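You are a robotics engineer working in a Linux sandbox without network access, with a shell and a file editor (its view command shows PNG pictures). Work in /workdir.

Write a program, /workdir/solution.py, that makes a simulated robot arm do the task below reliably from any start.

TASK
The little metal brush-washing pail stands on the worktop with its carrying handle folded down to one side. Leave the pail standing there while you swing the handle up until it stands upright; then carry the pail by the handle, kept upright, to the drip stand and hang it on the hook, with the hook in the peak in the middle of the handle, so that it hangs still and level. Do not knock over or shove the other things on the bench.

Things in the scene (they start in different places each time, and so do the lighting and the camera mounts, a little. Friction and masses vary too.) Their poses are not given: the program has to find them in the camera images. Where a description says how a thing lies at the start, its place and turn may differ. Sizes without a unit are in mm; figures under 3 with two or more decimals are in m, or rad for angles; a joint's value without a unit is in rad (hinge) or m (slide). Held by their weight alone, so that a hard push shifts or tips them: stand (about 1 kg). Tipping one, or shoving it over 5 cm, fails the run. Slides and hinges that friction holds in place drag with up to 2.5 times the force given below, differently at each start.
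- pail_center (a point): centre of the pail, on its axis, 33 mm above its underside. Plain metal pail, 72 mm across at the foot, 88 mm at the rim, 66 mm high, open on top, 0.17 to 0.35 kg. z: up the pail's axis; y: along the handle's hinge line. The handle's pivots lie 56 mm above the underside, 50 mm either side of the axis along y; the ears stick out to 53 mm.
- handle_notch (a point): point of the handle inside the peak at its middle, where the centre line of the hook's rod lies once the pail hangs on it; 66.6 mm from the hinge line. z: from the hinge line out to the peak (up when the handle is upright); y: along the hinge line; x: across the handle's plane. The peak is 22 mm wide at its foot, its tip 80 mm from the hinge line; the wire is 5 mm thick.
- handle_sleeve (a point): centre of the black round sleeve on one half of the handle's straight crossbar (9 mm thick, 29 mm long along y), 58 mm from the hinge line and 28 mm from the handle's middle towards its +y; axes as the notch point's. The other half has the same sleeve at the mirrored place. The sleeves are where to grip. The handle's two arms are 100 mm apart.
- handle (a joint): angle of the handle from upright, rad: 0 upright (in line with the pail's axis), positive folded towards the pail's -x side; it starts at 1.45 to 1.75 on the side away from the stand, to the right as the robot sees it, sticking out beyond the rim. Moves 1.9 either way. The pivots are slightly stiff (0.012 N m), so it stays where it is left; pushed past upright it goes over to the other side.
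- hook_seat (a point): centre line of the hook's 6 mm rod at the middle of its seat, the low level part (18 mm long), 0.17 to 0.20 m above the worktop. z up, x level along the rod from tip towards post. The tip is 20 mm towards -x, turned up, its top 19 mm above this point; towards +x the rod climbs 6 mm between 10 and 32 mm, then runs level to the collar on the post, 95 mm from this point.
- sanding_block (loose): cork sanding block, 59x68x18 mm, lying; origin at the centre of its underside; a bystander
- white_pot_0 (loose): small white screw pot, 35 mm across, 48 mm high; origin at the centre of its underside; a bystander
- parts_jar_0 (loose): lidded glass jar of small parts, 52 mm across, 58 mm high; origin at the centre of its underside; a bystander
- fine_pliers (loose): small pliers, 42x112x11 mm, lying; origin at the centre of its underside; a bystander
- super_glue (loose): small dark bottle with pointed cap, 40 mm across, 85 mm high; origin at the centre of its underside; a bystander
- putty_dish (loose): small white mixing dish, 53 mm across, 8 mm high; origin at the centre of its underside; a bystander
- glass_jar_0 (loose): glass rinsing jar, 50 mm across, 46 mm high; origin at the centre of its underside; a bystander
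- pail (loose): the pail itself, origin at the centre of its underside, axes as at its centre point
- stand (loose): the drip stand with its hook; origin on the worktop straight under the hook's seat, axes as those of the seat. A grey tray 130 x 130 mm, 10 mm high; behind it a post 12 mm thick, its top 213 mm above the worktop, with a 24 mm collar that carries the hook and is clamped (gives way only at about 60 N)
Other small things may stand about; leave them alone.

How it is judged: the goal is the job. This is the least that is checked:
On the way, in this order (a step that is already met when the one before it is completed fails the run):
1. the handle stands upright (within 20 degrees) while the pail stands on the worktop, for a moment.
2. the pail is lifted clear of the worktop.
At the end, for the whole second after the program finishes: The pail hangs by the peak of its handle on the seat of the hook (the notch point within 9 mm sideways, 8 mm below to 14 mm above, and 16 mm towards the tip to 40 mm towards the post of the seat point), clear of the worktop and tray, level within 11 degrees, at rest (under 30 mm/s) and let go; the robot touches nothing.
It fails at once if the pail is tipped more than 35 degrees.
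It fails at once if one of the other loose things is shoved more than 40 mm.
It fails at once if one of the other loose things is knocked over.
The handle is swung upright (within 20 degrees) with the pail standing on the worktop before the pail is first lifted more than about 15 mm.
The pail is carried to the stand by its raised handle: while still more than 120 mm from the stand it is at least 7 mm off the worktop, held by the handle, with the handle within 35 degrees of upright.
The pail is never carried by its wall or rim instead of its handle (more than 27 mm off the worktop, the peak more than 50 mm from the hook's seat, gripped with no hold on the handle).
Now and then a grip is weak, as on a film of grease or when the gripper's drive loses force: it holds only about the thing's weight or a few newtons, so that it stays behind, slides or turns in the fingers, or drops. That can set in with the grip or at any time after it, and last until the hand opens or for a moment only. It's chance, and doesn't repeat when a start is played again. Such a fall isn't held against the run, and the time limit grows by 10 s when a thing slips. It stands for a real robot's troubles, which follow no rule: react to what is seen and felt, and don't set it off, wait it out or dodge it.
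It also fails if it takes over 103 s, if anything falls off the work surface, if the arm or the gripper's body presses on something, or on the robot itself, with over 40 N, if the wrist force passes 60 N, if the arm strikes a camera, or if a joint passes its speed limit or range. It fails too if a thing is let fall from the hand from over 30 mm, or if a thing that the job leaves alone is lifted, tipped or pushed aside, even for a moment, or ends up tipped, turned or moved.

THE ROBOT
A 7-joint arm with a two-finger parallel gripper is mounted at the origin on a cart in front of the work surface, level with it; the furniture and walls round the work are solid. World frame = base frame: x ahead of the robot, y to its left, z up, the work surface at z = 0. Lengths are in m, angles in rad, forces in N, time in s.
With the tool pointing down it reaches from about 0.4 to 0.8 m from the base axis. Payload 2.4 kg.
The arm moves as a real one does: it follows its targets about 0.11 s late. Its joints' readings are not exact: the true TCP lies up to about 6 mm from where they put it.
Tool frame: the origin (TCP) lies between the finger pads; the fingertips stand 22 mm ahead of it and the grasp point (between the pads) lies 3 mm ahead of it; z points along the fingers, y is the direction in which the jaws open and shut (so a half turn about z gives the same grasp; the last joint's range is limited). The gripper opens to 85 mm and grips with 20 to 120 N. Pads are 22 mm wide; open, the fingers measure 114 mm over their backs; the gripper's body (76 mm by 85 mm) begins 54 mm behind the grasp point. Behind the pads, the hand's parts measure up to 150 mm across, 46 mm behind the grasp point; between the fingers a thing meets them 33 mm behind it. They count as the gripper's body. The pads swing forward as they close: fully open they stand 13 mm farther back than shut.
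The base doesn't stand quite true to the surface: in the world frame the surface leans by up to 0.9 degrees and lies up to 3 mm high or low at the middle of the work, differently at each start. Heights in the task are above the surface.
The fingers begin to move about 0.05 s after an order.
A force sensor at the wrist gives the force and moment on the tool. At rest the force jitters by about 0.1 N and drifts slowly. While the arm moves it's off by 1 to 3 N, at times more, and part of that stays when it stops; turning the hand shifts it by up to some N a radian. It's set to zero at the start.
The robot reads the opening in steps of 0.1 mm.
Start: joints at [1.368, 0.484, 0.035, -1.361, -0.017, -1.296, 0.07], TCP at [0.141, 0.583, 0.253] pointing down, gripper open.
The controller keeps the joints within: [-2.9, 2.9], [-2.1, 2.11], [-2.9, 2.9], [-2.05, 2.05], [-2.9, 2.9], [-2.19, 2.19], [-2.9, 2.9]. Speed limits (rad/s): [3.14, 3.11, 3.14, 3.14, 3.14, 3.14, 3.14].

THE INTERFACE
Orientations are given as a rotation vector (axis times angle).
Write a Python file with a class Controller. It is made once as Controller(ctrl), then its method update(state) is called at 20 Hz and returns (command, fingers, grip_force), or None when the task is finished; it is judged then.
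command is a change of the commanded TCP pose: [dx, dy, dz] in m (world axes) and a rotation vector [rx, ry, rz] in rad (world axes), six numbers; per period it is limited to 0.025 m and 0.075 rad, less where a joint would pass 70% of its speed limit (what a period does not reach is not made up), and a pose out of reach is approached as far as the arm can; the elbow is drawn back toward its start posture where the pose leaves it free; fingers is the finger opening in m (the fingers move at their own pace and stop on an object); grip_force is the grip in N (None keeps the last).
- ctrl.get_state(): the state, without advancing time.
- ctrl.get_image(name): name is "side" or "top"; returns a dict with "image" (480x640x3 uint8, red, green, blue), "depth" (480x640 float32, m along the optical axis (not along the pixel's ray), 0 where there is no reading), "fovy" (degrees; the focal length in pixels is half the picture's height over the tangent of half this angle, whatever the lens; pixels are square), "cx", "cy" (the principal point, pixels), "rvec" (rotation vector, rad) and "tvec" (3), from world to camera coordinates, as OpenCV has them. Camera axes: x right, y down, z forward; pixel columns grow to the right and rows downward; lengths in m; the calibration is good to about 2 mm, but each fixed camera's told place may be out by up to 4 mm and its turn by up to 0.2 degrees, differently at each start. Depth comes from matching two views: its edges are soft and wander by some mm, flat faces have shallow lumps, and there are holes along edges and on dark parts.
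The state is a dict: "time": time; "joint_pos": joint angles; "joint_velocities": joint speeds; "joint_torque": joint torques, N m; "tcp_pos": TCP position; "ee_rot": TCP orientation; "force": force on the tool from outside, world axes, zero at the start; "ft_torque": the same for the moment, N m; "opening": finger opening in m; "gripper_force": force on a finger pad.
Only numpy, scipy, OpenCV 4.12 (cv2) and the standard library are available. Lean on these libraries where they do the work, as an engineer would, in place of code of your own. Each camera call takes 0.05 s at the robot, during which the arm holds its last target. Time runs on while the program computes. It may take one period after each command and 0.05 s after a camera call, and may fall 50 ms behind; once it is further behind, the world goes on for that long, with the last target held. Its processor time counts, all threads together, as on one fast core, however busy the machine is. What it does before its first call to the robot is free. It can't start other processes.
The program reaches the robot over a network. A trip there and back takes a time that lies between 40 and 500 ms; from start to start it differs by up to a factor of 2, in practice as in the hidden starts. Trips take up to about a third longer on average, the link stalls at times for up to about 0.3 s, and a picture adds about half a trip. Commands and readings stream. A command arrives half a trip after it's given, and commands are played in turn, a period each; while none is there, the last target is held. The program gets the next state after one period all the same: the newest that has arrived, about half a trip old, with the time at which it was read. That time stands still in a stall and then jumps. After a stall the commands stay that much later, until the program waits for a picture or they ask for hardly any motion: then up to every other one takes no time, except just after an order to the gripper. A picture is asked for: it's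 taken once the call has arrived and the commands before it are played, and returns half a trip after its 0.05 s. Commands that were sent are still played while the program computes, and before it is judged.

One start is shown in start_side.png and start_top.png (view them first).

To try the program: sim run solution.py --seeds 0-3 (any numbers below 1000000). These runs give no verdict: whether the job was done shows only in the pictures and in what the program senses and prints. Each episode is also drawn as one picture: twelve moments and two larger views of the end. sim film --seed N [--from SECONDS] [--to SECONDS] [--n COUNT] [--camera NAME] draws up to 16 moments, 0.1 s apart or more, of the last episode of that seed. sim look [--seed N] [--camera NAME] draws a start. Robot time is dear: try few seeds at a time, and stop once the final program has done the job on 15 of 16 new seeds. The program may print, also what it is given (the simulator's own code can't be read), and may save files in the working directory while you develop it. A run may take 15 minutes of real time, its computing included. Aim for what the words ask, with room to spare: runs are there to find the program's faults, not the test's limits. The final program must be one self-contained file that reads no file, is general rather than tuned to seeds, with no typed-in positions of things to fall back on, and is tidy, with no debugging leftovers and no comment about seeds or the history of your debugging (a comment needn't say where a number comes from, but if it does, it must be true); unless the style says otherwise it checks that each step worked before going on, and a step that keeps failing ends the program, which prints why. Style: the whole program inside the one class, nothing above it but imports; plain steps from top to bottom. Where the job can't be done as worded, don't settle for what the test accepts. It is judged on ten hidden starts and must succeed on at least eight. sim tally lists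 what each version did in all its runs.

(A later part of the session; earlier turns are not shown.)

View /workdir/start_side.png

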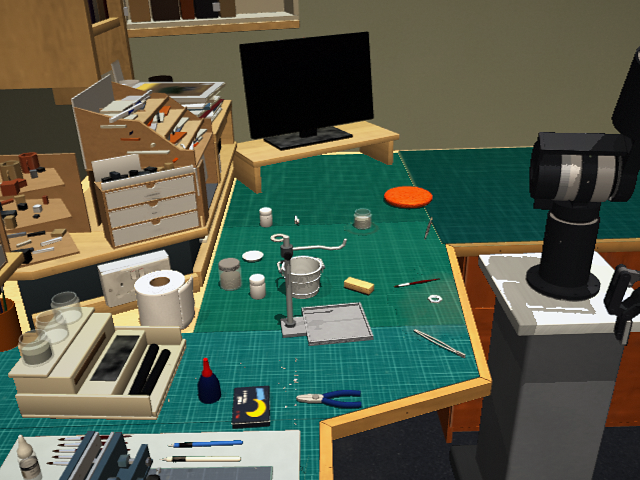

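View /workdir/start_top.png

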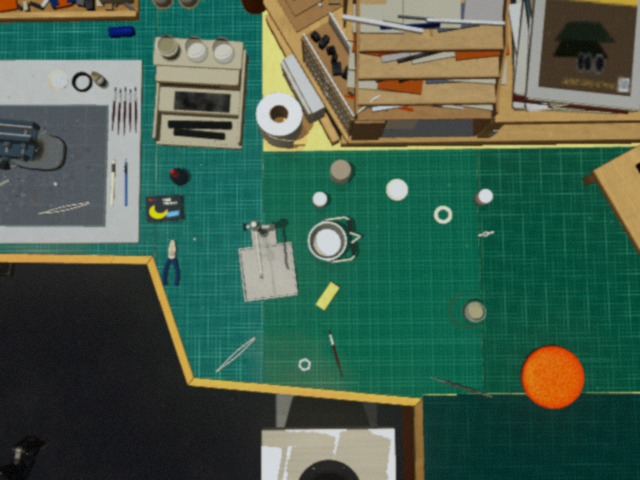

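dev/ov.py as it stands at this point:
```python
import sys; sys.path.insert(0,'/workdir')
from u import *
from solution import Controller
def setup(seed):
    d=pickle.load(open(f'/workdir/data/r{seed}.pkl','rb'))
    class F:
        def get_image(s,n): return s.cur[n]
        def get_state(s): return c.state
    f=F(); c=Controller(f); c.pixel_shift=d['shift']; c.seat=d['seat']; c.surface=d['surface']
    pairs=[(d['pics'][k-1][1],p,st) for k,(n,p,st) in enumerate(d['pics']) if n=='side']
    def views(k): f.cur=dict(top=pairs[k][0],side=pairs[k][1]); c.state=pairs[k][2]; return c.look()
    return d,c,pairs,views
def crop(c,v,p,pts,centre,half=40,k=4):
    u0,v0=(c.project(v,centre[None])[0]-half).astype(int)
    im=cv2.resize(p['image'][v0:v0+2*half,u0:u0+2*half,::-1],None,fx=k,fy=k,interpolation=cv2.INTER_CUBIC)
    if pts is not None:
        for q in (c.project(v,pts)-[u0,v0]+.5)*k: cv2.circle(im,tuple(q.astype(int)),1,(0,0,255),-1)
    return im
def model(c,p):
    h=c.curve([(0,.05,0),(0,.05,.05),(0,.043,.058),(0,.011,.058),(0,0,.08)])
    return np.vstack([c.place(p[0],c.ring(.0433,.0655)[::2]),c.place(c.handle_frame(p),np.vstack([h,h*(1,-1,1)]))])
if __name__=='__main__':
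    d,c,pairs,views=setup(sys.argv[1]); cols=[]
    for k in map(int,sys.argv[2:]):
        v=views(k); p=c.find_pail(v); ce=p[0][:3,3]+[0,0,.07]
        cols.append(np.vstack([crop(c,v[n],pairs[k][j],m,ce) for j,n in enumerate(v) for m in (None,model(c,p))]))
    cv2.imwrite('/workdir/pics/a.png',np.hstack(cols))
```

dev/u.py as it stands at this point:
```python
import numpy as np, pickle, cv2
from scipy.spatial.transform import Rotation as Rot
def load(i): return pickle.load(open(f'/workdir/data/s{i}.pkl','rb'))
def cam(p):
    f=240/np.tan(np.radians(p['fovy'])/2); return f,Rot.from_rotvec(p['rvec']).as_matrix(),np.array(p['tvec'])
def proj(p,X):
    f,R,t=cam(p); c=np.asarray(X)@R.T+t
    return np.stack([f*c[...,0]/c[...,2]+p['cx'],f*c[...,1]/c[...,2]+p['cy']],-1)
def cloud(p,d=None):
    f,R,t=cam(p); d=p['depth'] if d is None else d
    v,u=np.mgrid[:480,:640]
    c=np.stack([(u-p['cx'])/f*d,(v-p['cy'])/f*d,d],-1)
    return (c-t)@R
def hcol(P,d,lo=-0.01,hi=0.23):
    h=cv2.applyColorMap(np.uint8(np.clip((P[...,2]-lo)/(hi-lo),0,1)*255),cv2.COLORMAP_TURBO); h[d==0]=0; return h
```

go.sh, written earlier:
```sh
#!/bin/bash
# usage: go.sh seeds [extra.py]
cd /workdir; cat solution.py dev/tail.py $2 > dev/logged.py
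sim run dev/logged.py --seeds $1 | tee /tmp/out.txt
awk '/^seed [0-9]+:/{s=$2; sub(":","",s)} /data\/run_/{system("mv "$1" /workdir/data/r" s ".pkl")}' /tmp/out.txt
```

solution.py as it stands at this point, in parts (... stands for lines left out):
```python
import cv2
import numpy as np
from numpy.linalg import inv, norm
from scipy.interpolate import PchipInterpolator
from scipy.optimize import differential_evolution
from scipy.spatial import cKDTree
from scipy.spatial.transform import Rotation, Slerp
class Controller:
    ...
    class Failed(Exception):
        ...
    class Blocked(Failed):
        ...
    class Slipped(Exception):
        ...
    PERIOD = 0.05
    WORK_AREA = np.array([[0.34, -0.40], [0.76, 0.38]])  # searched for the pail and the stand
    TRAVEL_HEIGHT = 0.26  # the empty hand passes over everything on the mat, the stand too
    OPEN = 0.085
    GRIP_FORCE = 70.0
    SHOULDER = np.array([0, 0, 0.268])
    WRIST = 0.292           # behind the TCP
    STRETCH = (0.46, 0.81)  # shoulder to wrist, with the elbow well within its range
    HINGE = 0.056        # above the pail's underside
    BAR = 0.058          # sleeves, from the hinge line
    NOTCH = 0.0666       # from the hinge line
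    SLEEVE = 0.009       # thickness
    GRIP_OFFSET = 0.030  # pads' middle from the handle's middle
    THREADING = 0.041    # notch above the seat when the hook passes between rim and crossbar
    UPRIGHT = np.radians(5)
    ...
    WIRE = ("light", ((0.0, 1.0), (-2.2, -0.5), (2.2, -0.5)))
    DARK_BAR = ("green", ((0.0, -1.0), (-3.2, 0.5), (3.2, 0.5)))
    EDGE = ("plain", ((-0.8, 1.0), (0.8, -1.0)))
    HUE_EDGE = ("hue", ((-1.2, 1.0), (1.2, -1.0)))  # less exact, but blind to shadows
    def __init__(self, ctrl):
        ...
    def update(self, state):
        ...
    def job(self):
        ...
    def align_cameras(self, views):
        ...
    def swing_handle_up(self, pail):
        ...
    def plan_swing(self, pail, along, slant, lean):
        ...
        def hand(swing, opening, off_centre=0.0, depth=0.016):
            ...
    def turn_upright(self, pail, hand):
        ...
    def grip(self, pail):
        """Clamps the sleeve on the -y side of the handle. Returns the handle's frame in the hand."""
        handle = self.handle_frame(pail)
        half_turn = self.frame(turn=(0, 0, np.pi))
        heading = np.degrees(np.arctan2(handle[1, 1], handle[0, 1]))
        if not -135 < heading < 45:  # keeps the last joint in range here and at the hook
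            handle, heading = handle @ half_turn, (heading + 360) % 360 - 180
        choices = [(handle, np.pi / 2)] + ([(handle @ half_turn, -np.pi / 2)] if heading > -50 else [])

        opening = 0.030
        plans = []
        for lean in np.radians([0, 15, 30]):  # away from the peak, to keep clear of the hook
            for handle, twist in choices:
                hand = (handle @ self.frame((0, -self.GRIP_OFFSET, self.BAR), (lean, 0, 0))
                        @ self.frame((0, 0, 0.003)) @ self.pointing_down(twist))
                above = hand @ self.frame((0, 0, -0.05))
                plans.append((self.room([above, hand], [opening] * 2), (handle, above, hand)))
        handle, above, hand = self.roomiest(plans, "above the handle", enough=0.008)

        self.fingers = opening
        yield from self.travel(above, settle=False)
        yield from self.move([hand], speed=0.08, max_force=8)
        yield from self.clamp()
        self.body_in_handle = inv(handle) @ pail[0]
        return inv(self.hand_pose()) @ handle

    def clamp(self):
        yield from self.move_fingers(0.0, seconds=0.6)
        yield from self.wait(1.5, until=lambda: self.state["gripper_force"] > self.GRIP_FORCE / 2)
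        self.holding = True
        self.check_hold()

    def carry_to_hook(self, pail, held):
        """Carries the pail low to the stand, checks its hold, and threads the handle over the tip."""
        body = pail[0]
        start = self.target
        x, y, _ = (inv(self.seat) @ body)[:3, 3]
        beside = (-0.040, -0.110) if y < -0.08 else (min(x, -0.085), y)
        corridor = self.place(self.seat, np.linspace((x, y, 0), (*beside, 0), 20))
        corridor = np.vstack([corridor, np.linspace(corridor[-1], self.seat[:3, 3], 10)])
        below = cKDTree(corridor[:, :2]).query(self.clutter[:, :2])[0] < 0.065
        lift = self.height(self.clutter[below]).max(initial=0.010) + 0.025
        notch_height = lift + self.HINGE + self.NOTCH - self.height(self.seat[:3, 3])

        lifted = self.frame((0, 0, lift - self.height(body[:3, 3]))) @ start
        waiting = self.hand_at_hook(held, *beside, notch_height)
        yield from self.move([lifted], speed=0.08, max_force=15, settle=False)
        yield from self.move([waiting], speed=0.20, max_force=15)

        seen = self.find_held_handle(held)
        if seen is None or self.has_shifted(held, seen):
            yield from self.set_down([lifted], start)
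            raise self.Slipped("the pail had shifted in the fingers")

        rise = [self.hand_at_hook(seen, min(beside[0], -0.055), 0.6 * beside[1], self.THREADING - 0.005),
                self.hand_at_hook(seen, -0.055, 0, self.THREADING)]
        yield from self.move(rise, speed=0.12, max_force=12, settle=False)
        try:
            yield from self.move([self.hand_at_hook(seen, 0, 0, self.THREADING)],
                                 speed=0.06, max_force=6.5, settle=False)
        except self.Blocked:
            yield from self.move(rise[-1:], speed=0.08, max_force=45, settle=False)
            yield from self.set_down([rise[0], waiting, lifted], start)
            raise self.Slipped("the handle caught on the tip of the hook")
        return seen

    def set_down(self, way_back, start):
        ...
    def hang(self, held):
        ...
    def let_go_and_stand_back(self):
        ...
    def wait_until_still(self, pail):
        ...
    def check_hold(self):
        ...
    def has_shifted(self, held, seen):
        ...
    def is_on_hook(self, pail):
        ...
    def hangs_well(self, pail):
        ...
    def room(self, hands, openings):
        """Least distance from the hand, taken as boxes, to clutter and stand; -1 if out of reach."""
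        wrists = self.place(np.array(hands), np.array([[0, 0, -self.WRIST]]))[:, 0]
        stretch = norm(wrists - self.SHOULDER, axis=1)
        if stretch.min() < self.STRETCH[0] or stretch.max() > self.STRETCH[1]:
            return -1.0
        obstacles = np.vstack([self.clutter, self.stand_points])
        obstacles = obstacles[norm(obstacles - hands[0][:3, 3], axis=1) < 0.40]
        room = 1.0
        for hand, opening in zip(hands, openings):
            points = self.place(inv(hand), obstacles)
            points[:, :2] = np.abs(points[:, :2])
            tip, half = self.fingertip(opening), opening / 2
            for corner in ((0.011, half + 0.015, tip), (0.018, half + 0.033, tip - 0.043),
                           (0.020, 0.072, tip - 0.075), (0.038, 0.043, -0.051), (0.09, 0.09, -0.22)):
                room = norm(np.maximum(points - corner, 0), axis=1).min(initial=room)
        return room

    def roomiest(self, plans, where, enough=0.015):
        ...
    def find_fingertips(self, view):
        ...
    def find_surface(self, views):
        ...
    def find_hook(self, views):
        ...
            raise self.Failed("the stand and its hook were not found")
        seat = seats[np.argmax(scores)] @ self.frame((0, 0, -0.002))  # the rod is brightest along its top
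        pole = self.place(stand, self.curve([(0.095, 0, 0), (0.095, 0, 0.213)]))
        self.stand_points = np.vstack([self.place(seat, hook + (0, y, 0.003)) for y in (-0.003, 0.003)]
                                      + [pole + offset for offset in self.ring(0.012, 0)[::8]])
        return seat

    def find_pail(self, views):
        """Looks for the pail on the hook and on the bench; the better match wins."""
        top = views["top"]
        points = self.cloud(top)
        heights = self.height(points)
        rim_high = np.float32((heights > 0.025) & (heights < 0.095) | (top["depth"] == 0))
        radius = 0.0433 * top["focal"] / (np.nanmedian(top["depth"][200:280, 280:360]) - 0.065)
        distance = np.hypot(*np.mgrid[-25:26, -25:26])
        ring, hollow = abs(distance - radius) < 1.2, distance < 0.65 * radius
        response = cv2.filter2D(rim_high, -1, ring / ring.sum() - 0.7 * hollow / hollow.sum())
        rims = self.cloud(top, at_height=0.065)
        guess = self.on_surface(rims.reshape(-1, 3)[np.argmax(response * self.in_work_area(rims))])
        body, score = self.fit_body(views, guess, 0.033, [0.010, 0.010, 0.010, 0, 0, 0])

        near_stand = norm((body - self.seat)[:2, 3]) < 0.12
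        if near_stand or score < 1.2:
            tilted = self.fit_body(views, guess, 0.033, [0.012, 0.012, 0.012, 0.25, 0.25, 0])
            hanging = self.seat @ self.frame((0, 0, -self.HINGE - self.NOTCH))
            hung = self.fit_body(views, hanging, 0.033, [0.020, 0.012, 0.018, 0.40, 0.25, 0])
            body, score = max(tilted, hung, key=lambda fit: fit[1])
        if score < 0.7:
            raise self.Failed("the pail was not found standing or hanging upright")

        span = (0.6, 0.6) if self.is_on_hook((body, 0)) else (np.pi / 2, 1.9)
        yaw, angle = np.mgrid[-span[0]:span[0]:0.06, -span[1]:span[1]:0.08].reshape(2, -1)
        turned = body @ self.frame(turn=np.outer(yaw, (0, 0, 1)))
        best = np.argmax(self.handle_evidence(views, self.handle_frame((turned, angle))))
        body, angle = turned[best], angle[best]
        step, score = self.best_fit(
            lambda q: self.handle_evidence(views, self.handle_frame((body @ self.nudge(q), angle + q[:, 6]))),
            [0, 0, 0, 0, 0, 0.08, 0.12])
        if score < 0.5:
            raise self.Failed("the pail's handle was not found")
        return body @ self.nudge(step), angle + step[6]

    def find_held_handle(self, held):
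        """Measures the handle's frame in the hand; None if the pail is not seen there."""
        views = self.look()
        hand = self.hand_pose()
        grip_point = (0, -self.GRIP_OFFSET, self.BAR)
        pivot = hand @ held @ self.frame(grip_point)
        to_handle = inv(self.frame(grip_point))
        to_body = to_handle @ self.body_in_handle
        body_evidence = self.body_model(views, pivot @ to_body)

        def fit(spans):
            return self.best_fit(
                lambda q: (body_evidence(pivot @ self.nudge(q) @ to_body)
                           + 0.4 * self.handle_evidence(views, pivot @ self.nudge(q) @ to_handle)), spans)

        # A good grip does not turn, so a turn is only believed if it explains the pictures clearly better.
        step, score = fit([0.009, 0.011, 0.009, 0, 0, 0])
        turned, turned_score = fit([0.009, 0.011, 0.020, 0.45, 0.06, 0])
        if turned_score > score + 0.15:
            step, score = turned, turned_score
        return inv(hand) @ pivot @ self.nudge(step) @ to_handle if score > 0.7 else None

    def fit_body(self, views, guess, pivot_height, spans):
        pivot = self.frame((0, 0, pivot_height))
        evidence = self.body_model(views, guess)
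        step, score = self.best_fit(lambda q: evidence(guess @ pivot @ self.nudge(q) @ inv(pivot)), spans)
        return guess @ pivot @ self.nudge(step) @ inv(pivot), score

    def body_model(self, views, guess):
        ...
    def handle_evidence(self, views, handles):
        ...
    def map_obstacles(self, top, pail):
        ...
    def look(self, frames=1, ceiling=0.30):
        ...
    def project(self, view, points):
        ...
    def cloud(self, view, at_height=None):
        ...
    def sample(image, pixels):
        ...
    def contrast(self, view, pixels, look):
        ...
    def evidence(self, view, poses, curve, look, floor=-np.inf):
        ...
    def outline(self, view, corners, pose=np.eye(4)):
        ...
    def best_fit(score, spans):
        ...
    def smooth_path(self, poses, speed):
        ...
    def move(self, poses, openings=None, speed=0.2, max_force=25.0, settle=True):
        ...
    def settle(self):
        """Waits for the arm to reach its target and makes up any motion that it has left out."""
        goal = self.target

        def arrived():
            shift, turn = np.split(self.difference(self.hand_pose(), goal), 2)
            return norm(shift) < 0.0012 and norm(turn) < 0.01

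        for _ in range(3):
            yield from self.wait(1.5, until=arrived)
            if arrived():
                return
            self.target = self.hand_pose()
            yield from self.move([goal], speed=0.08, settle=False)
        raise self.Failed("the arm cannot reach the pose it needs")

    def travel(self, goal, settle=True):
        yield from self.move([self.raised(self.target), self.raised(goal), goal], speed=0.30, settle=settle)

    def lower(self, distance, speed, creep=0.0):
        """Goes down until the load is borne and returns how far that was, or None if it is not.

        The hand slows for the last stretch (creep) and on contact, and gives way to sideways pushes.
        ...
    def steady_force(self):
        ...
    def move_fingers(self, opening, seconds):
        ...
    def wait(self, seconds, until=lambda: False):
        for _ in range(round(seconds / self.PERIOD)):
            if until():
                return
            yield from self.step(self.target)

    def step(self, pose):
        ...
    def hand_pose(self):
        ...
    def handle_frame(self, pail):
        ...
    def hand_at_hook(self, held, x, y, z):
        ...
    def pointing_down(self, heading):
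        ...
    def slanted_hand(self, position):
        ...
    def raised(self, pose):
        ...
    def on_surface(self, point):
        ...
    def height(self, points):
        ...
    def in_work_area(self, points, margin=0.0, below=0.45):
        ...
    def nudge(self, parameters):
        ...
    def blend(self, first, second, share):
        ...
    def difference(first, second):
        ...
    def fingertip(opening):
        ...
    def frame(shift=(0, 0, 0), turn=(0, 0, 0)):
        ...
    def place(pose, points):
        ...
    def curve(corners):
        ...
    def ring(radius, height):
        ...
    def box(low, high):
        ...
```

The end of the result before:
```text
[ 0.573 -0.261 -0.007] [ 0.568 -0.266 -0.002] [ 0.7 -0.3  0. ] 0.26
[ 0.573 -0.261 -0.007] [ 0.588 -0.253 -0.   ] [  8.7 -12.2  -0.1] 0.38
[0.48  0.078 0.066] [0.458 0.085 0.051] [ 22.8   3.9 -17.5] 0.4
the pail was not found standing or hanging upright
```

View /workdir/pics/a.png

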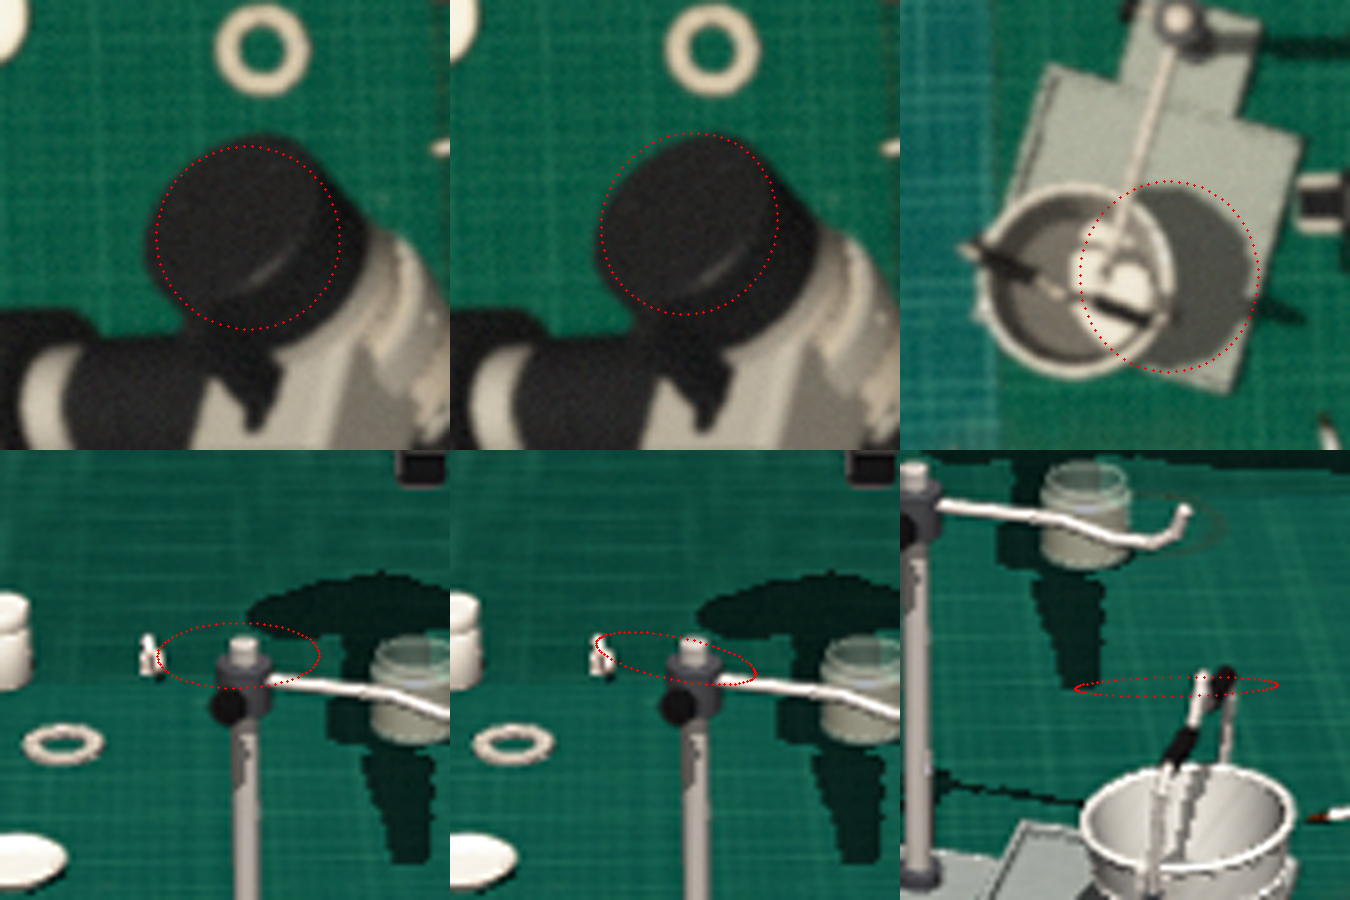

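```bash
cd /workdir; python3 - <<'E'
s=open('solution.py').read()
a=s.index('    def find_pail'); b=s.index("        span = (0.6, 0.6)")
s=s[:a]+'''    def find_pail(self, views):
        """Fits the pail's body, then its handle."""
        for body, score in self.body_candidates(views):
            if score > 0.9:
                break
        else:
            raise self.Failed("the pail was not found standing or hanging upright")

'''+s[b:]
s=s.replace('''    def find_held_handle''','''    def body_candidates(self, views):
        """Yields fits of the body: at the rings that the depth shows at rim height, then on the hook."""
        top = views["top"]
        heights = self.height(self.cloud(top))
        near_arm = cv2.dilate(top["hidden"], np.ones((15, 15))) > 0
        rim_high = np.float32(((heights > 0.025) & (heights < 0.095) | (top["depth"] == 0)) & ~near_arm)
        radius = 0.0433 * top["focal"] / (inv(top["camera"])[2, 3] - 0.065)
        distance = np.hypot(*np.mgrid[-25:26, -25:26])
        ring, hollow = abs(distance - radius) < 1.2, distance < 0.65 * radius
        rims = self.cloud(top, at_height=0.065)
        response = cv2.filter2D(rim_high, -1, ring / ring.sum() - 0.7 * hollow / hollow.sum())
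        response *= self.in_work_area(rims)
        for _ in range(3):
            _, strength, _, (column, row) = cv2.minMaxLoc(response)
            if strength < 0.4:
                break
            cv2.circle(response, (column, row), 8, 0, -1)
            guess = self.on_surface(rims[row, column])
            fit = self.fit_body(views, guess, [0.010, 0.010, 0.010, 0, 0, 0])
            if fit[1] < 1.3 or norm((guess - self.seat)[:2, 3]) < 0.12:  # it may stand on the tray's edge
                fit = self.fit_body(views, guess, [0.014, 0.014, 0.014, 0.25, 0.25, 0])
            yield fit
        hanging = self.seat @ self.frame((0, 0, -self.HINGE - self.NOTCH))
        yield self.fit_body(views, hanging, [0.012, 0.008, 0.008, 0.12, 0.15, 0])
        yield self.fit_body(views, hanging, [0.030, 0.015, 0.020, 0.45, 0.30, 0])

    def find_held_handle''')
s=s.replace("def fit_body(self, views, guess, pivot_height, spans):\n        pivot = self.frame((0, 0, pivot_height))","def fit_body(self, views, guess, spans):\n        pivot = self.frame((0, 0, 0.050))")
s=s.replace("(min(x, -0.085), y)","(min(x, -0.075), y)")
s=s.replace("yield from self.move(rise, speed=0.12,","yield from self.move(rise, speed=0.15,")
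open('solution.py','w').write(s)
E
cd dev; cat > st4.py <<'E'
from ov import *
import time
om=cv2.minMaxLoc
for seed in sys.argv[1:]:
    d,c,pairs,views=setup(seed); names=[n for n,_,_ in d['pics']]
    ks=[0]+sorted({names[:m[2]].count('side')-1 for m in d['marks'] if m[3][0]=='pail'}|{len(pairs)-1})[1:]
    for k in ks:
        v=views(k); S=[]
        def mm(r): o=om(r); S.append('c%.2f'%o[1]); return o
        cv2.minMaxLoc=mm; ob=Controller.fit_body
        def fb(*a): r=ob(c,*a); S.append('%.2f'%r[1]); return r
        c.fit_body=fb; t=time.process_time()
        try: p=c.find_pail(v); o=(p[0][:3,3]*1e3).round().tolist(),round(np.degrees(np.arccos(p[0][2,2])),1),round(np.degrees(p[1]),1),round(float(c.handle_evidence(v,c.handle_frame(p))),2)
        except Exception as e: o=e
        print(seed,k,S,*o,'%.1fs'%(time.process_time()-t))
E
OMP_NUM_THREADS=1 python3 st4.py 0 1 2 3 4 23 35 41
```

```text
0 0 ['c0.98', '1.89'] [542.0, -21.0, 4.0] 0.5 91.6 1.72 0.6s
0 2 ['c1.00', '1.86'] [542.0, -19.0, 4.0] 0.5 61.9 1.88 0.6s
0 3 ['c0.76', '1.88'] [541.0, -21.0, 4.0] 0.5 0.5 1.79 0.4s
0 5 ['c0.74', '1.80'] [621.0, 20.0, 4.0] 0.5 -3.9 1.14 0.4s
0 7 ['c0.40', '0.20', '0.25', 'c0.32', '1.37'] [664.0, 144.0, 77.0] 1.8 -2.6 1.16 1.6s
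0 8 ['c0.32', '1.37'] [663.0, 144.0, 77.0] 1.4 -2.4 1.14 0.4s
1 0 ['c0.94', '1.63'] [639.0, -44.0, 2.0] 0.7 -91.1 1.66 0.4s
1 2 ['c0.88', '1.59'] [639.0, -43.0, 2.0] 0.7 -59.4 1.9 0.4s
1 3 ['c0.79', '1.73'] [637.0, -47.0, 2.0] 0.7 -0.4 1.58 0.4s
1 4 ['c0.77', '1.78'] [571.0, 48.0, 3.0] 0.7 -6.7 1.49 0.3s
1 5 ['c0.74', '1.83'] [570.0, 48.0, 2.0] 0.7 1.3 1.6 0.4s
1 7 ['c0.36', '1.31'] [594.0, 231.0, 48.0] 2.8 3.7 1.26 0.5s
1 8 ['c0.46', '0.10', '0.24', 'c0.34', '1.31'] [594.0, 231.0, 48.0] 2.5 3.4 1.26 1.5s
2 0 ['c0.99', '1.85'] [499.0, -108.0, -0.0] 0.8 87.0 2.08 0.3s
2 2 ['c0.97', '1.86'] [499.0, -107.0, 0.0] 0.8 66.7 1.61 0.4s
2 3 ['c0.78', '1.84'] [495.0, -109.0, -0.0] 0.8 -5.8 0.96 0.4s
2 4 ['c0.78', '1.85'] [496.0, -110.0, 0.0] 0.8 0.0 1.61 0.4s
2 6 ['c0.60', '1.06', '1.56'] [451.0, 109.0, 9.0] 5.7 8.7 1.51 0.8s
3 0 ['c0.87', '1.67'] [611.0, -212.0, 0.0] 0.9 96.2 1.54 0.5s
3 2 ['c0.85', '1.54'] [611.0, -211.0, 0.0] 0.9 58.6 1.91 0.5s
3 3 ['c0.61', '1.68'] [607.0, -213.0, -0.0] 0.9 -0.7 1.42 0.5s
3 5 ['c0.77', '0.87', '1.25'] [529.0, 253.0, 4.0] 7.2 -4.5 1.21 1.1s
3 7 ['c0.37', '1.18'] [504.0, 156.0, 48.0] 2.3 -1.9 1.07 0.7s
3 8 ['c0.42', '0.33', '0.38', 'c0.37', '1.18'] [504.0, 156.0, 48.0] 2.4 -1.8 1.07 1.5s
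4 0 ['c0.89', '1.79'] [526.0, 24.0, 6.0] 0.5 100.1 1.74 0.5s
4 2 ['c0.94', '1.64'] [526.0, 25.0, 6.0] 0.5 59.5 1.89 0.6s
4 3 ['c0.68', '1.80'] [524.0, 23.0, 6.0] 0.5 0.0 1.58 0.6s
4 5 ['c0.39', '1.32'] [546.0, 213.0, 66.0] 2.1 1.9 1.12 0.6s
4 6 ['c0.38', '1.33'] [546.0, 213.0, 66.0] 1.9 1.7 1.12 0.6s
23 0 ['c0.86', '1.54'] [650.0, -21.0, 5.0] 0.5 96.5 1.53 0.6s
23 2 ['c0.98', '1.41'] [650.0, -21.0, 5.0] 0.5 60.4 1.9 0.6s
23 3 ['c0.63', '1.53'] [650.0, -23.0, 5.0] 0.5 0.1 1.5 0.6s
23 5 ['c0.35', '1.28'] [551.0, 110.0, 63.0] 0.7 -0.5 1.23 0.7s
23 6 ['c0.40', '0.21', '0.26', 'c0.38', '1.28'] [551.0, 110.0, 63.0] 0.8 -0.5 1.24 1.7s
35 0 ['c0.99', '1.87'] [450.0, -63.0, 3.0] 0.4 -98.3 1.42 0.6s
35 2 ['c1.00', '1.77'] [450.0, -62.0, 3.0] 0.4 -59.6 1.85 0.5s
35 3 ['c0.77', '1.82'] [447.0, -66.0, 3.0] 0.4 1.0 1.63 0.6s
35 5 ['c0.30', '1.45'] [616.0, 46.0, 75.0] 1.8 2.8 0.77 0.7s
35 6 ['c0.34', '1.45'] [616.0, 46.0, 75.0] 2.1 3.0 0.8 0.4s
41 0 ['c0.88', '1.60'] [611.0, 28.0, 5.0] 0.8 -87.8 1.8 0.4s
41 2 ['c0.97', '1.54'] [610.0, 29.0, 5.0] 0.8 -59.3 1.79 0.4s
41 3 ['c0.67', '1.69'] [609.0, 25.0, 5.0] 0.8 -0.2 1.52 0.4s
41 5 ['c0.37', '1.30'] [678.0, 211.0, 67.0] 0.9 -0.5 1.07 0.5s
41 6 ['c0.40', '0.35', '0.52', 'c0.36', '1.30'] [678.0, 211.0, 67.0] 0.9 -0.5 1.08 1.2s
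```

```bash
cd /workdir; sed -i 's/if strength < 0.4:/if strength < 0.45:/' solution.py; sed "s/PLANS/{(480,76):('held',2.0,.7,.011),(549,213):('held',4.5,.7,.011),(610,121):('carry',1.5,.8,.0086),(552,110):('held',1.2,.8,.0086),(622,130):('carry',0,1.2,.0092)}/" dev/slip.py > dev/study.py; dev/go.sh 2,4,5,23,39 dev/study.py | grep -v -e shift -e ' seat '
```

```text
seed 2: ran (75.25 s, 2.63 s of it while the program computed)
  peaks (forces smoothed over 0.04 s; joint_speed as a share of its limit): {'wrist_N': 8.51, 'joint_speed': 0.68}
  printed:
    6.1 pail [498.7, -107.9, 0.0] [0.2, -0.8, 53.1] handle 87.0 [1.85, 2.08]
    6.1 swing_handle_up
    6.1 room [-1000, 46]
    13.9 pail [498.9, -106.6, 0.4] [0.2, -0.8, 54.7] handle 66.6 [1.86, 1.62]
    17.5 let_go_and_stand_back
    22.1 pail [495.4, -109.4, -0.1] [0.2, -0.8, 55.2] handle -4.3 [1.87, 1.0]
    22.1 grip
    22.1 room [78]
    26.2 PLAN ('held', 2.0, 0.7, 0.011)
    26.2 carry_to_hook
    30.1 held [1.3, 4.6, -1.3] [0.0, 0.0, -0.0] [1.45, 1.5]
    32.5 LOOSE
    33.4 hang
    Starting over: the sleeve is not between the fingers.
    33.7 let_go_and_stand_back
    38.9 pail [465.5, 85.7, 5.4] [0.5, -0.8, -4.4] handle 7.4 [1.43, 1.43, 1.28]
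    38.9 swing_handle_up
    38.9 room [-1000, -1000, -1000, -1000, -1000, -1000, -1000, -1000, -1000, -1000, -1000, -1000, -1000, -1000, -1000, -1000, -1000, -1000, -1000, -1000, -1000, -1000, -1000, -1000, 0, 11, -1000, 18]
    44.8 let_go_and_stand_back
    50.0 pail [465.4, 86.4, 5.5] [0.5, -0.1, -1.5] handle 2.3 [1.44, 1.44, 1.21]
    50.0 grip
    50.0 room [0, 12]
    56.8 carry_to_hook
    58.8 held [-0.5, 0.7, -0.8] [0.0, 0.0, 0.0] [1.23, 1.26]
    61.4 hang
    61.7 lower
    67.6 touch 40.9 [1.1 2.4 4.6]
    67.6 let_go_and_stand_back
    72.7 pail [477.6, 79.1, 66.5] [0.8, 3.1, -17.2] handle 5.0 [1.44, 1.26] notch [-2.1, 0.6, 0.8] [-0.0, -1.8, 0.6]
    73.7 pail [477.6, 79.1, 66.5] [0.8, 3.2, -17.4] handle 5.0 [1.44, 1.25] notch [-2.0, 0.7, 0.8] [-0.0, -1.8, 0.4]
    Done: the pail hangs on the hook.
    /workdir/data/run_86664332.pkl
seed 4: ran (51.07 s, 1.86 s of it while the program computed)
  peaks (forces smoothed over 0.04 s; joint_speed as a share of its limit): {'wrist_N': 8.34, 'joint_speed': 0.67}
  printed:
    6.0 pail [526.1, 23.6, 6.0] [0.5, 0.2, 76.2] handle 99.8 [1.8, 1.76]
    6.0 swing_handle_up
    6.0 room [27]
    13.6 pail [525.9, 25.0, 5.8] [0.4, 0.2, 75.2] handle 59.6 [1.65, 1.93]
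    16.8 let_go_and_stand_back
    20.9 pail [524.3, 23.0, 5.6] [0.5, 0.2, 76.3] handle 0.6 [1.81, 1.59]
    20.9 grip
    20.9 room [88]
    24.6 PLAN ('held', 4.5, 0.7, 0.011)
    24.6 carry_to_hook
    29.3 held [1.0, 4.9, -0.6] [0.0, 0.0, -0.0] [1.49, 1.52]
    32.5 hang
    32.8 lower
    34.1 LOOSE
    35.1 touch 17.4 [ 0.6  0.  -0. ]
    36.6 held [-1.3, -0.1, -17.6] [-1.2, -0.6, 0.0] [0.59, 1.29]
    37.8 lower
    43.5 touch 41.9 [-0.6 -1.5  2.4]
    43.5 let_go_and_stand_back
    48.4 pail [546.1, 213.9, 66.2] [-0.2, 2.3, -13.4] handle 2.4 [1.32, 1.12] notch [-1.3, 0.5, -0.7] [-0.0, -0.5, -0.3]
    49.5 pail [546.1, 214.3, 66.1] [-0.1, 2.3, -13.1] handle 2.1 [1.33, 1.12] notch [-1.1, 0.6, -0.7] [0.1, -0.3, -0.1]
    Done: the pail hangs on the hook.
    /workdir/data/run_837055352.pkl
seed 5: ran (62.98 s, 2.04 s of it while the program computed)
  peaks (forces smoothed over 0.04 s; joint_speed as a share of its limit): {'wrist_N': 9.94, 'joint_speed': 0.63}
  printed:
    5.7 pail [587.6, -61.0, -0.1] [0.3, -0.7, 63.4] handle 83.8 [1.88, 2.36]
    5.7 swing_handle_up
    5.7 room [77]
    13.1 pail [587.8, -60.1, 0.1] [0.3, -0.7, 63.3] handle 62.0 [1.88, 2.0]
    16.5 let_go_and_stand_back
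    20.6 pail [586.6, -61.0, 0.2] [0.3, -0.7, 63.4] handle 0.7 [1.95, 1.52]
    20.6 grip
    20.6 room [102]
    24.4 PLAN ('carry', 1.5, 0.8, 0.0086)
    24.4 carry_to_hook
    25.9 LOOSE
    28.6 held [0.7, 6.3, -6.6] [-10.3, -1.3, 0.1] [1.22, 1.82]
    32.0 lower
    34.3 touch 19.2 [-1.7  0.3 10.2]
    34.3 let_go_and_stand_back
    38.5 pail [571.1, -55.2, 0.2] [0.3, -0.7, 62.8] handle -0.7 [1.94, 1.43]
    38.5 grip
    38.5 room [98]
    42.2 carry_to_hook
    46.1 held [0.3, 4.4, -1.0] [0.0, 0.0, 0.0] [1.79, 1.82]
    49.4 hang
    49.7 lower
    55.7 touch 42.8 [-0.1 -2.4  5.2]
    55.7 let_go_and_stand_back
    60.6 pail [608.7, 123.5, 77.3] [0.9, 1.1, -19.2] handle 1.2 [1.56, 1.01] notch [-0.9, 0.4, -0.7] [0.2, -0.3, -1.0]
    61.5 pail [608.8, 123.3, 77.3] [0.8, 1.1, -19.0] handle 1.4 [1.56, 1.01] notch [-1.0, 0.4, -0.7] [0.2, -0.5, -0.8]
    Done: the pail hangs on the hook.
    /workdir/data/run_594794557.pkl
seed 23: ran (44.7 s, 1.31 s of it while the program computed)
  peaks (forces smoothed over 0.04 s; joint_speed as a share of its limit): {'wrist_N': 6.93, 'joint_speed': 0.66}
  printed:
    5.4 pail [650.5, -21.4, 5.1] [-0.4, 0.2, 70.7] handle 96.6 [1.54, 1.53]
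    5.4 swing_handle_up
    5.4 room [8, 43]
    13.2 pail [650.4, -20.5, 5.1] [-0.5, 0.2, 70.7] handle 60.6 [1.4, 1.89]
    16.5 let_go_and_stand_back
    20.8 pail [649.6, -23.0, 5.0] [-0.5, 0.2, 70.5] handle 0.0 [1.52, 1.53]
    20.8 grip
    20.8 room [22]
    24.7 PLAN ('held', 1.2, 0.8, 0.0086)
    24.7 carry_to_hook
    29.2 held [1.1, 4.5, -0.5] [0.0, 0.0, 0.0] [1.7, 1.71]
    30.7 LOOSE
    32.3 hang
    32.6 lower
    37.4 touch 37.3 [-0.7 -1.5  2.4]
    37.4 let_go_and_stand_back
    42.3 pail [550.9, 111.1, 63.4] [-0.4, 0.8, -11.6] handle 1.1 [1.28, 1.2] notch [-0.6, 1.4, 1.1] [-0.1, 0.1, -0.3]
    43.2 pail [550.8, 111.2, 63.5] [-0.4, 0.9, -11.8] handle 1.2 [1.27, 1.21] notch [-0.7, 1.6, 1.2] [-0.1, 0.0, -0.6]
    Done: the pail hangs on the hook.
    /workdir/data/run_950944837.pkl
seed 39: ran (55.89 s, 1.61 s of it while the program computed)
  peaks (forces smoothed over 0.04 s; joint_speed as a share of its limit): {'wrist_N': 9.01, 'joint_speed': 0.62}
  printed:
    5.3 pail [661.8, -187.0, 1.9] [-0.2, -0.8, 56.3] handle 99.9 [1.85, 1.8]
    5.3 swing_handle_up
    5.3 room [60]
    13.3 pail [662.1, -186.6, 1.9] [-0.2, -0.8, 56.3] handle 60.8 [1.79, 1.87]
    16.6 let_go_and_stand_back
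    21.3 pail [660.9, -187.0, 1.9] [-0.2, -0.8, 56.6] handle 0.7 [1.89, 1.42]
    21.3 grip
    21.3 room [80]
    25.2 PLAN ('carry', 0, 1.2, 0.0092)
    25.2 carry_to_hook
    25.2 LOOSE
    Starting over: the sleeve is not between the fingers.
    26.6 let_go_and_stand_back
    30.6 pail [661.0, -187.2, 1.8] [-0.2, -0.8, 56.7] handle 0.8 [1.89, 1.45]
    30.6 grip
    30.6 room [81]
    34.9 carry_to_hook
    40.1 held [1.4, 3.6, -1.0] [0.0, 0.0, -0.0] [1.54, 1.58]
    42.9 hang
    43.2 lower
    48.9 touch 42.3 [-0.1 -1.   3.3]
    48.9 let_go_and_stand_back
    53.6 pail [622.9, 132.4, 69.8] [0.7, 0.5, -10.7] handle 1.2 [1.28, 1.14] notch [-0.3, 0.7, -0.6] [0.1, -0.2, 0.1]
    54.4 pail [622.8, 132.6, 70.0] [0.6, 0.5, -10.7] handle 1.1 [1.29, 1.14] notch [-0.3, 1.0, -0.4] [0.0, -0.1, 0.1]
    Done: the pail hangs on the hook.
    /workdir/data/run_82133661.pkl
seed 2 drawn, picture: /workdir/pics/film_35_2.png
seed 4 drawn, picture: /workdir/pics/film_35_4.png
seed 5 drawn, picture: /workdir/pics/film_35_5.png
seed 23 drawn, picture: /workdir/pics/film_35_23.png
seed 39 drawn, picture: /workdir/pics/film_35_39.png
5 run
```

```bash
cd /workdir; python3 - <<'E'
s=open('solution.py').read()
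def rep(a,b):
    global s
    assert s.count(a)==1,(a,s.count(a)); s=s.replace(a,b)
rep('''        yield from self.wait(1.5, until=lambda: self.state["gripper_force"] > self.GRIP_FORCE / 2)
''','''        if not (yield from self.wait(1.5, until=lambda: self.state["gripper_force"] > self.GRIP_FORCE / 2)):
            raise self.Slipped("the grip does not build up its force")
''')
rep('''        for _ in range(round(seconds / self.PERIOD)):
            if until():
                return
            yield from self.step(self.target)
''','''        """Holds still; returns whether the condition came true in time."""
        for _ in range(round(seconds / self.PERIOD)):
            if until():
                break
            yield from self.step(self.target)
        return until()
''')
rep('''            yield from self.wait(1.5, until=arrived)
            if arrived():''','''            if (yield from self.wait(1.5, until=arrived)):''')
rep("self.travel(above, settle=False)","self.travel(above)")
rep('''    def travel(self, goal, settle=True):
        yield from self.move([self.raised(self.target), self.raised(goal), goal], speed=0.30, settle=settle)''','''    def travel(self, goal):
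        yield from self.move([self.raised(self.target), self.raised(goal), goal], speed=0.30)''')
rep('''        room = 1.0
        for hand, opening in zip(hands, openings):''','''        on_the_way = [(self.frame((0, 0, up)) @ hands[0], openings[0]) for up in (0.04, 0.08)]
        room = 1.0
        for hand, opening in [*on_the_way, *zip(hands, openings)]:''')
open('solution.py','w').write(s)
E
cd dev; python3 - <<'E'
from u import *
for seed in (2,5,39,3):
    d=pickle.load(open(f'../data/r{seed}.pkl','rb')); V=np.array([abs(s['joint_velocities'])/3.14 for s,_,_ in d['log']]); t=np.array([s['time'] for s,_,_ in d['log']])
    print(seed,[(round(t[i],1),int(V[i].argmax())+1,round(V[i].max(),2)) for i in np.where(V.max(1)>.55)[0][::2]], 'max q',np.abs([s['joint_pos'] for s,_,_ in d['log']]).max(0).round(2))
E
cat > study.py <<'E'

L=Controller
class Controller(L):
    first=True
    def hang(s,held):
        if s.first:
            s.first=False
            yield from s.move([s.hand_at_hook(held,0,.024,s.THREADING)],speed=.05)
            yield from s.lower(.035,speed=.008)
            return
        yield from super().hang(held)
E
./go.sh 5 dev/study.py
```

```text
2 [(np.float64(36.9), 7, np.float64(0.56)), (np.float64(37.0), 7, np.float64(0.63)), (np.float64(37.2), 7, np.float64(0.67)), (np.float64(37.3), 7, np.float64(0.67)), (np.float64(37.4), 7, np.float64(0.65)), (np.float64(37.5), 7, np.float64(0.6)), (np.float64(51.7), 7, np.float64(0.56)), (np.float64(51.8), 7, np.float64(0.64)), (np.float64(51.9), 7, np.float64(0.66)), (np.float64(52.0), 7, np.float64(0.67)), (np.float64(52.1), 7, np.float64(0.68)), (np.float64(52.2), 7, np.float64(0.65)), (np.float64(52.3), 7, np.float64(0.58)), (np.float64(70.8), 7, np.float64(0.6)), (np.float64(70.9), 7, np.float64(0.66)), (np.float64(71.0), 7, np.float64(0.67)), (np.float64(71.1), 7, np.float64(0.68)), (np.float64(71.2), 7, np.float64(0.68)), (np.float64(71.3), 7, np.float64(0.66)), (np.float64(71.4), 7, np.float64(0.59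))] max q [1.37 0.79 0.29 1.96 1.04 1.83 2.43]
5 [(np.float64(58.8), 7, np.float64(0.56)), (np.float64(58.9), 7, np.float64(0.6)), (np.float64(59.0), 7, np.float64(0.63)), (np.float64(59.1), 7, np.float64(0.63)), (np.float64(59.2), 7, np.float64(0.6)), (np.float64(59.3), 7, np.float64(0.56))] max q [1.37 0.76 0.29 1.76 0.97 1.79 2.22]
39 [(np.float64(51.9), 7, np.float64(0.58)), (np.float64(52.0), 7, np.float64(0.61)), (np.float64(52.1), 7, np.float64(0.62)), (np.float64(52.2), 7, np.float64(0.61)), (np.float64(52.3), 7, np.float64(0.58))] max q [1.37 0.88 0.41 1.65 0.9  1.89 2.1 ]
3 [(np.float64(34.4), 7, np.float64(0.57)), (np.float64(34.5), 7, np.float64(0.64)), (np.float64(34.6), 7, np.float64(0.67)), (np.float64(34.7), 7, np.float64(0.67)), (np.float64(34.8), 7, np.float64(0.68)), (np.float64(34.9), 7, np.float64(0.67)), (np.float64(35.0), 7, np.float64(0.61)), (np.float64(59.4), 7, np.float64(0.58)), (np.float64(59.5), 7, np.float64(0.64)), (np.float64(59.6), 7, np.float64(0.67)), (np.float64(59.7), 7, np.float64(0.67)), (np.float64(59.8), 7, np.float64(0.67)), (np.float64(59.9), 7, np.float64(0.63)), (np.float64(60.0), 7, np.float64(0.57))] max q [1.37 1.03 0.45 1.86 0.77 1.97 2.38]
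seed 5: ran (44.22 s, 1.38 s of it while the program computed)
  peaks (forces smoothed over 0.04 s; joint_speed as a share of its limit): {'wrist_N': 6.55, 'joint_speed': 0.63}
  printed:
    5.7 shift {'top': array([-1.3,  1.6]), 'side': array([0.6, 0.8])} [0.89, 1.61]
    5.7 seat [609.6, 120.7, 200.6] [0.7, 0.2, -18.2] [1.52, 1.46]
    5.7 pail [587.6, -61.0, -0.1] [0.3, -0.7, 63.4] handle 83.8 [1.88, 2.36]
    5.7 swing_handle_up
    5.7 room [77]
    13.0 pail [587.8, -60.1, 0.2] [0.3, -0.7, 63.5] handle 62.2 [1.89, 1.99]
    16.3 let_go_and_stand_back
    20.5 pail [586.4, -61.3, 0.1] [0.3, -0.7, 64.0] handle 0.6 [1.94, 1.5]
    20.5 grip
    20.5 room [103]
    24.7 carry_to_hook
    28.9 held [0.9, 4.7, -0.9] [-0.0, 0.0, 0.0] [1.77, 1.8]
    33.1 lower
    37.2 touch 24.7 [-0.5  0.2  3. ]
    37.2 let_go_and_stand_back
    42.3 pail [602.2, 114.5, 91.7] [-25.6, -2.5, -35.8] handle -1.0 [0.49, 1.13, 0.79] notch [7.4, 43.4, 1.1] [-26.2, -1.9, -18.0]
    42.3 grip
    42.3 room [-1000, -1000, -1000]
    Stopped: there is no room or reach for the hand above the handle.
    /workdir/data/run_494307029.pkl
seed 5 drawn, picture: /workdir/pics/film_36_5.png
1 run
```

View /workdir/pics/film_36_5.png

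```bash
cd /workdir/dev; python3 ov.py 5 -1
```

View /workdir/pics/a.png

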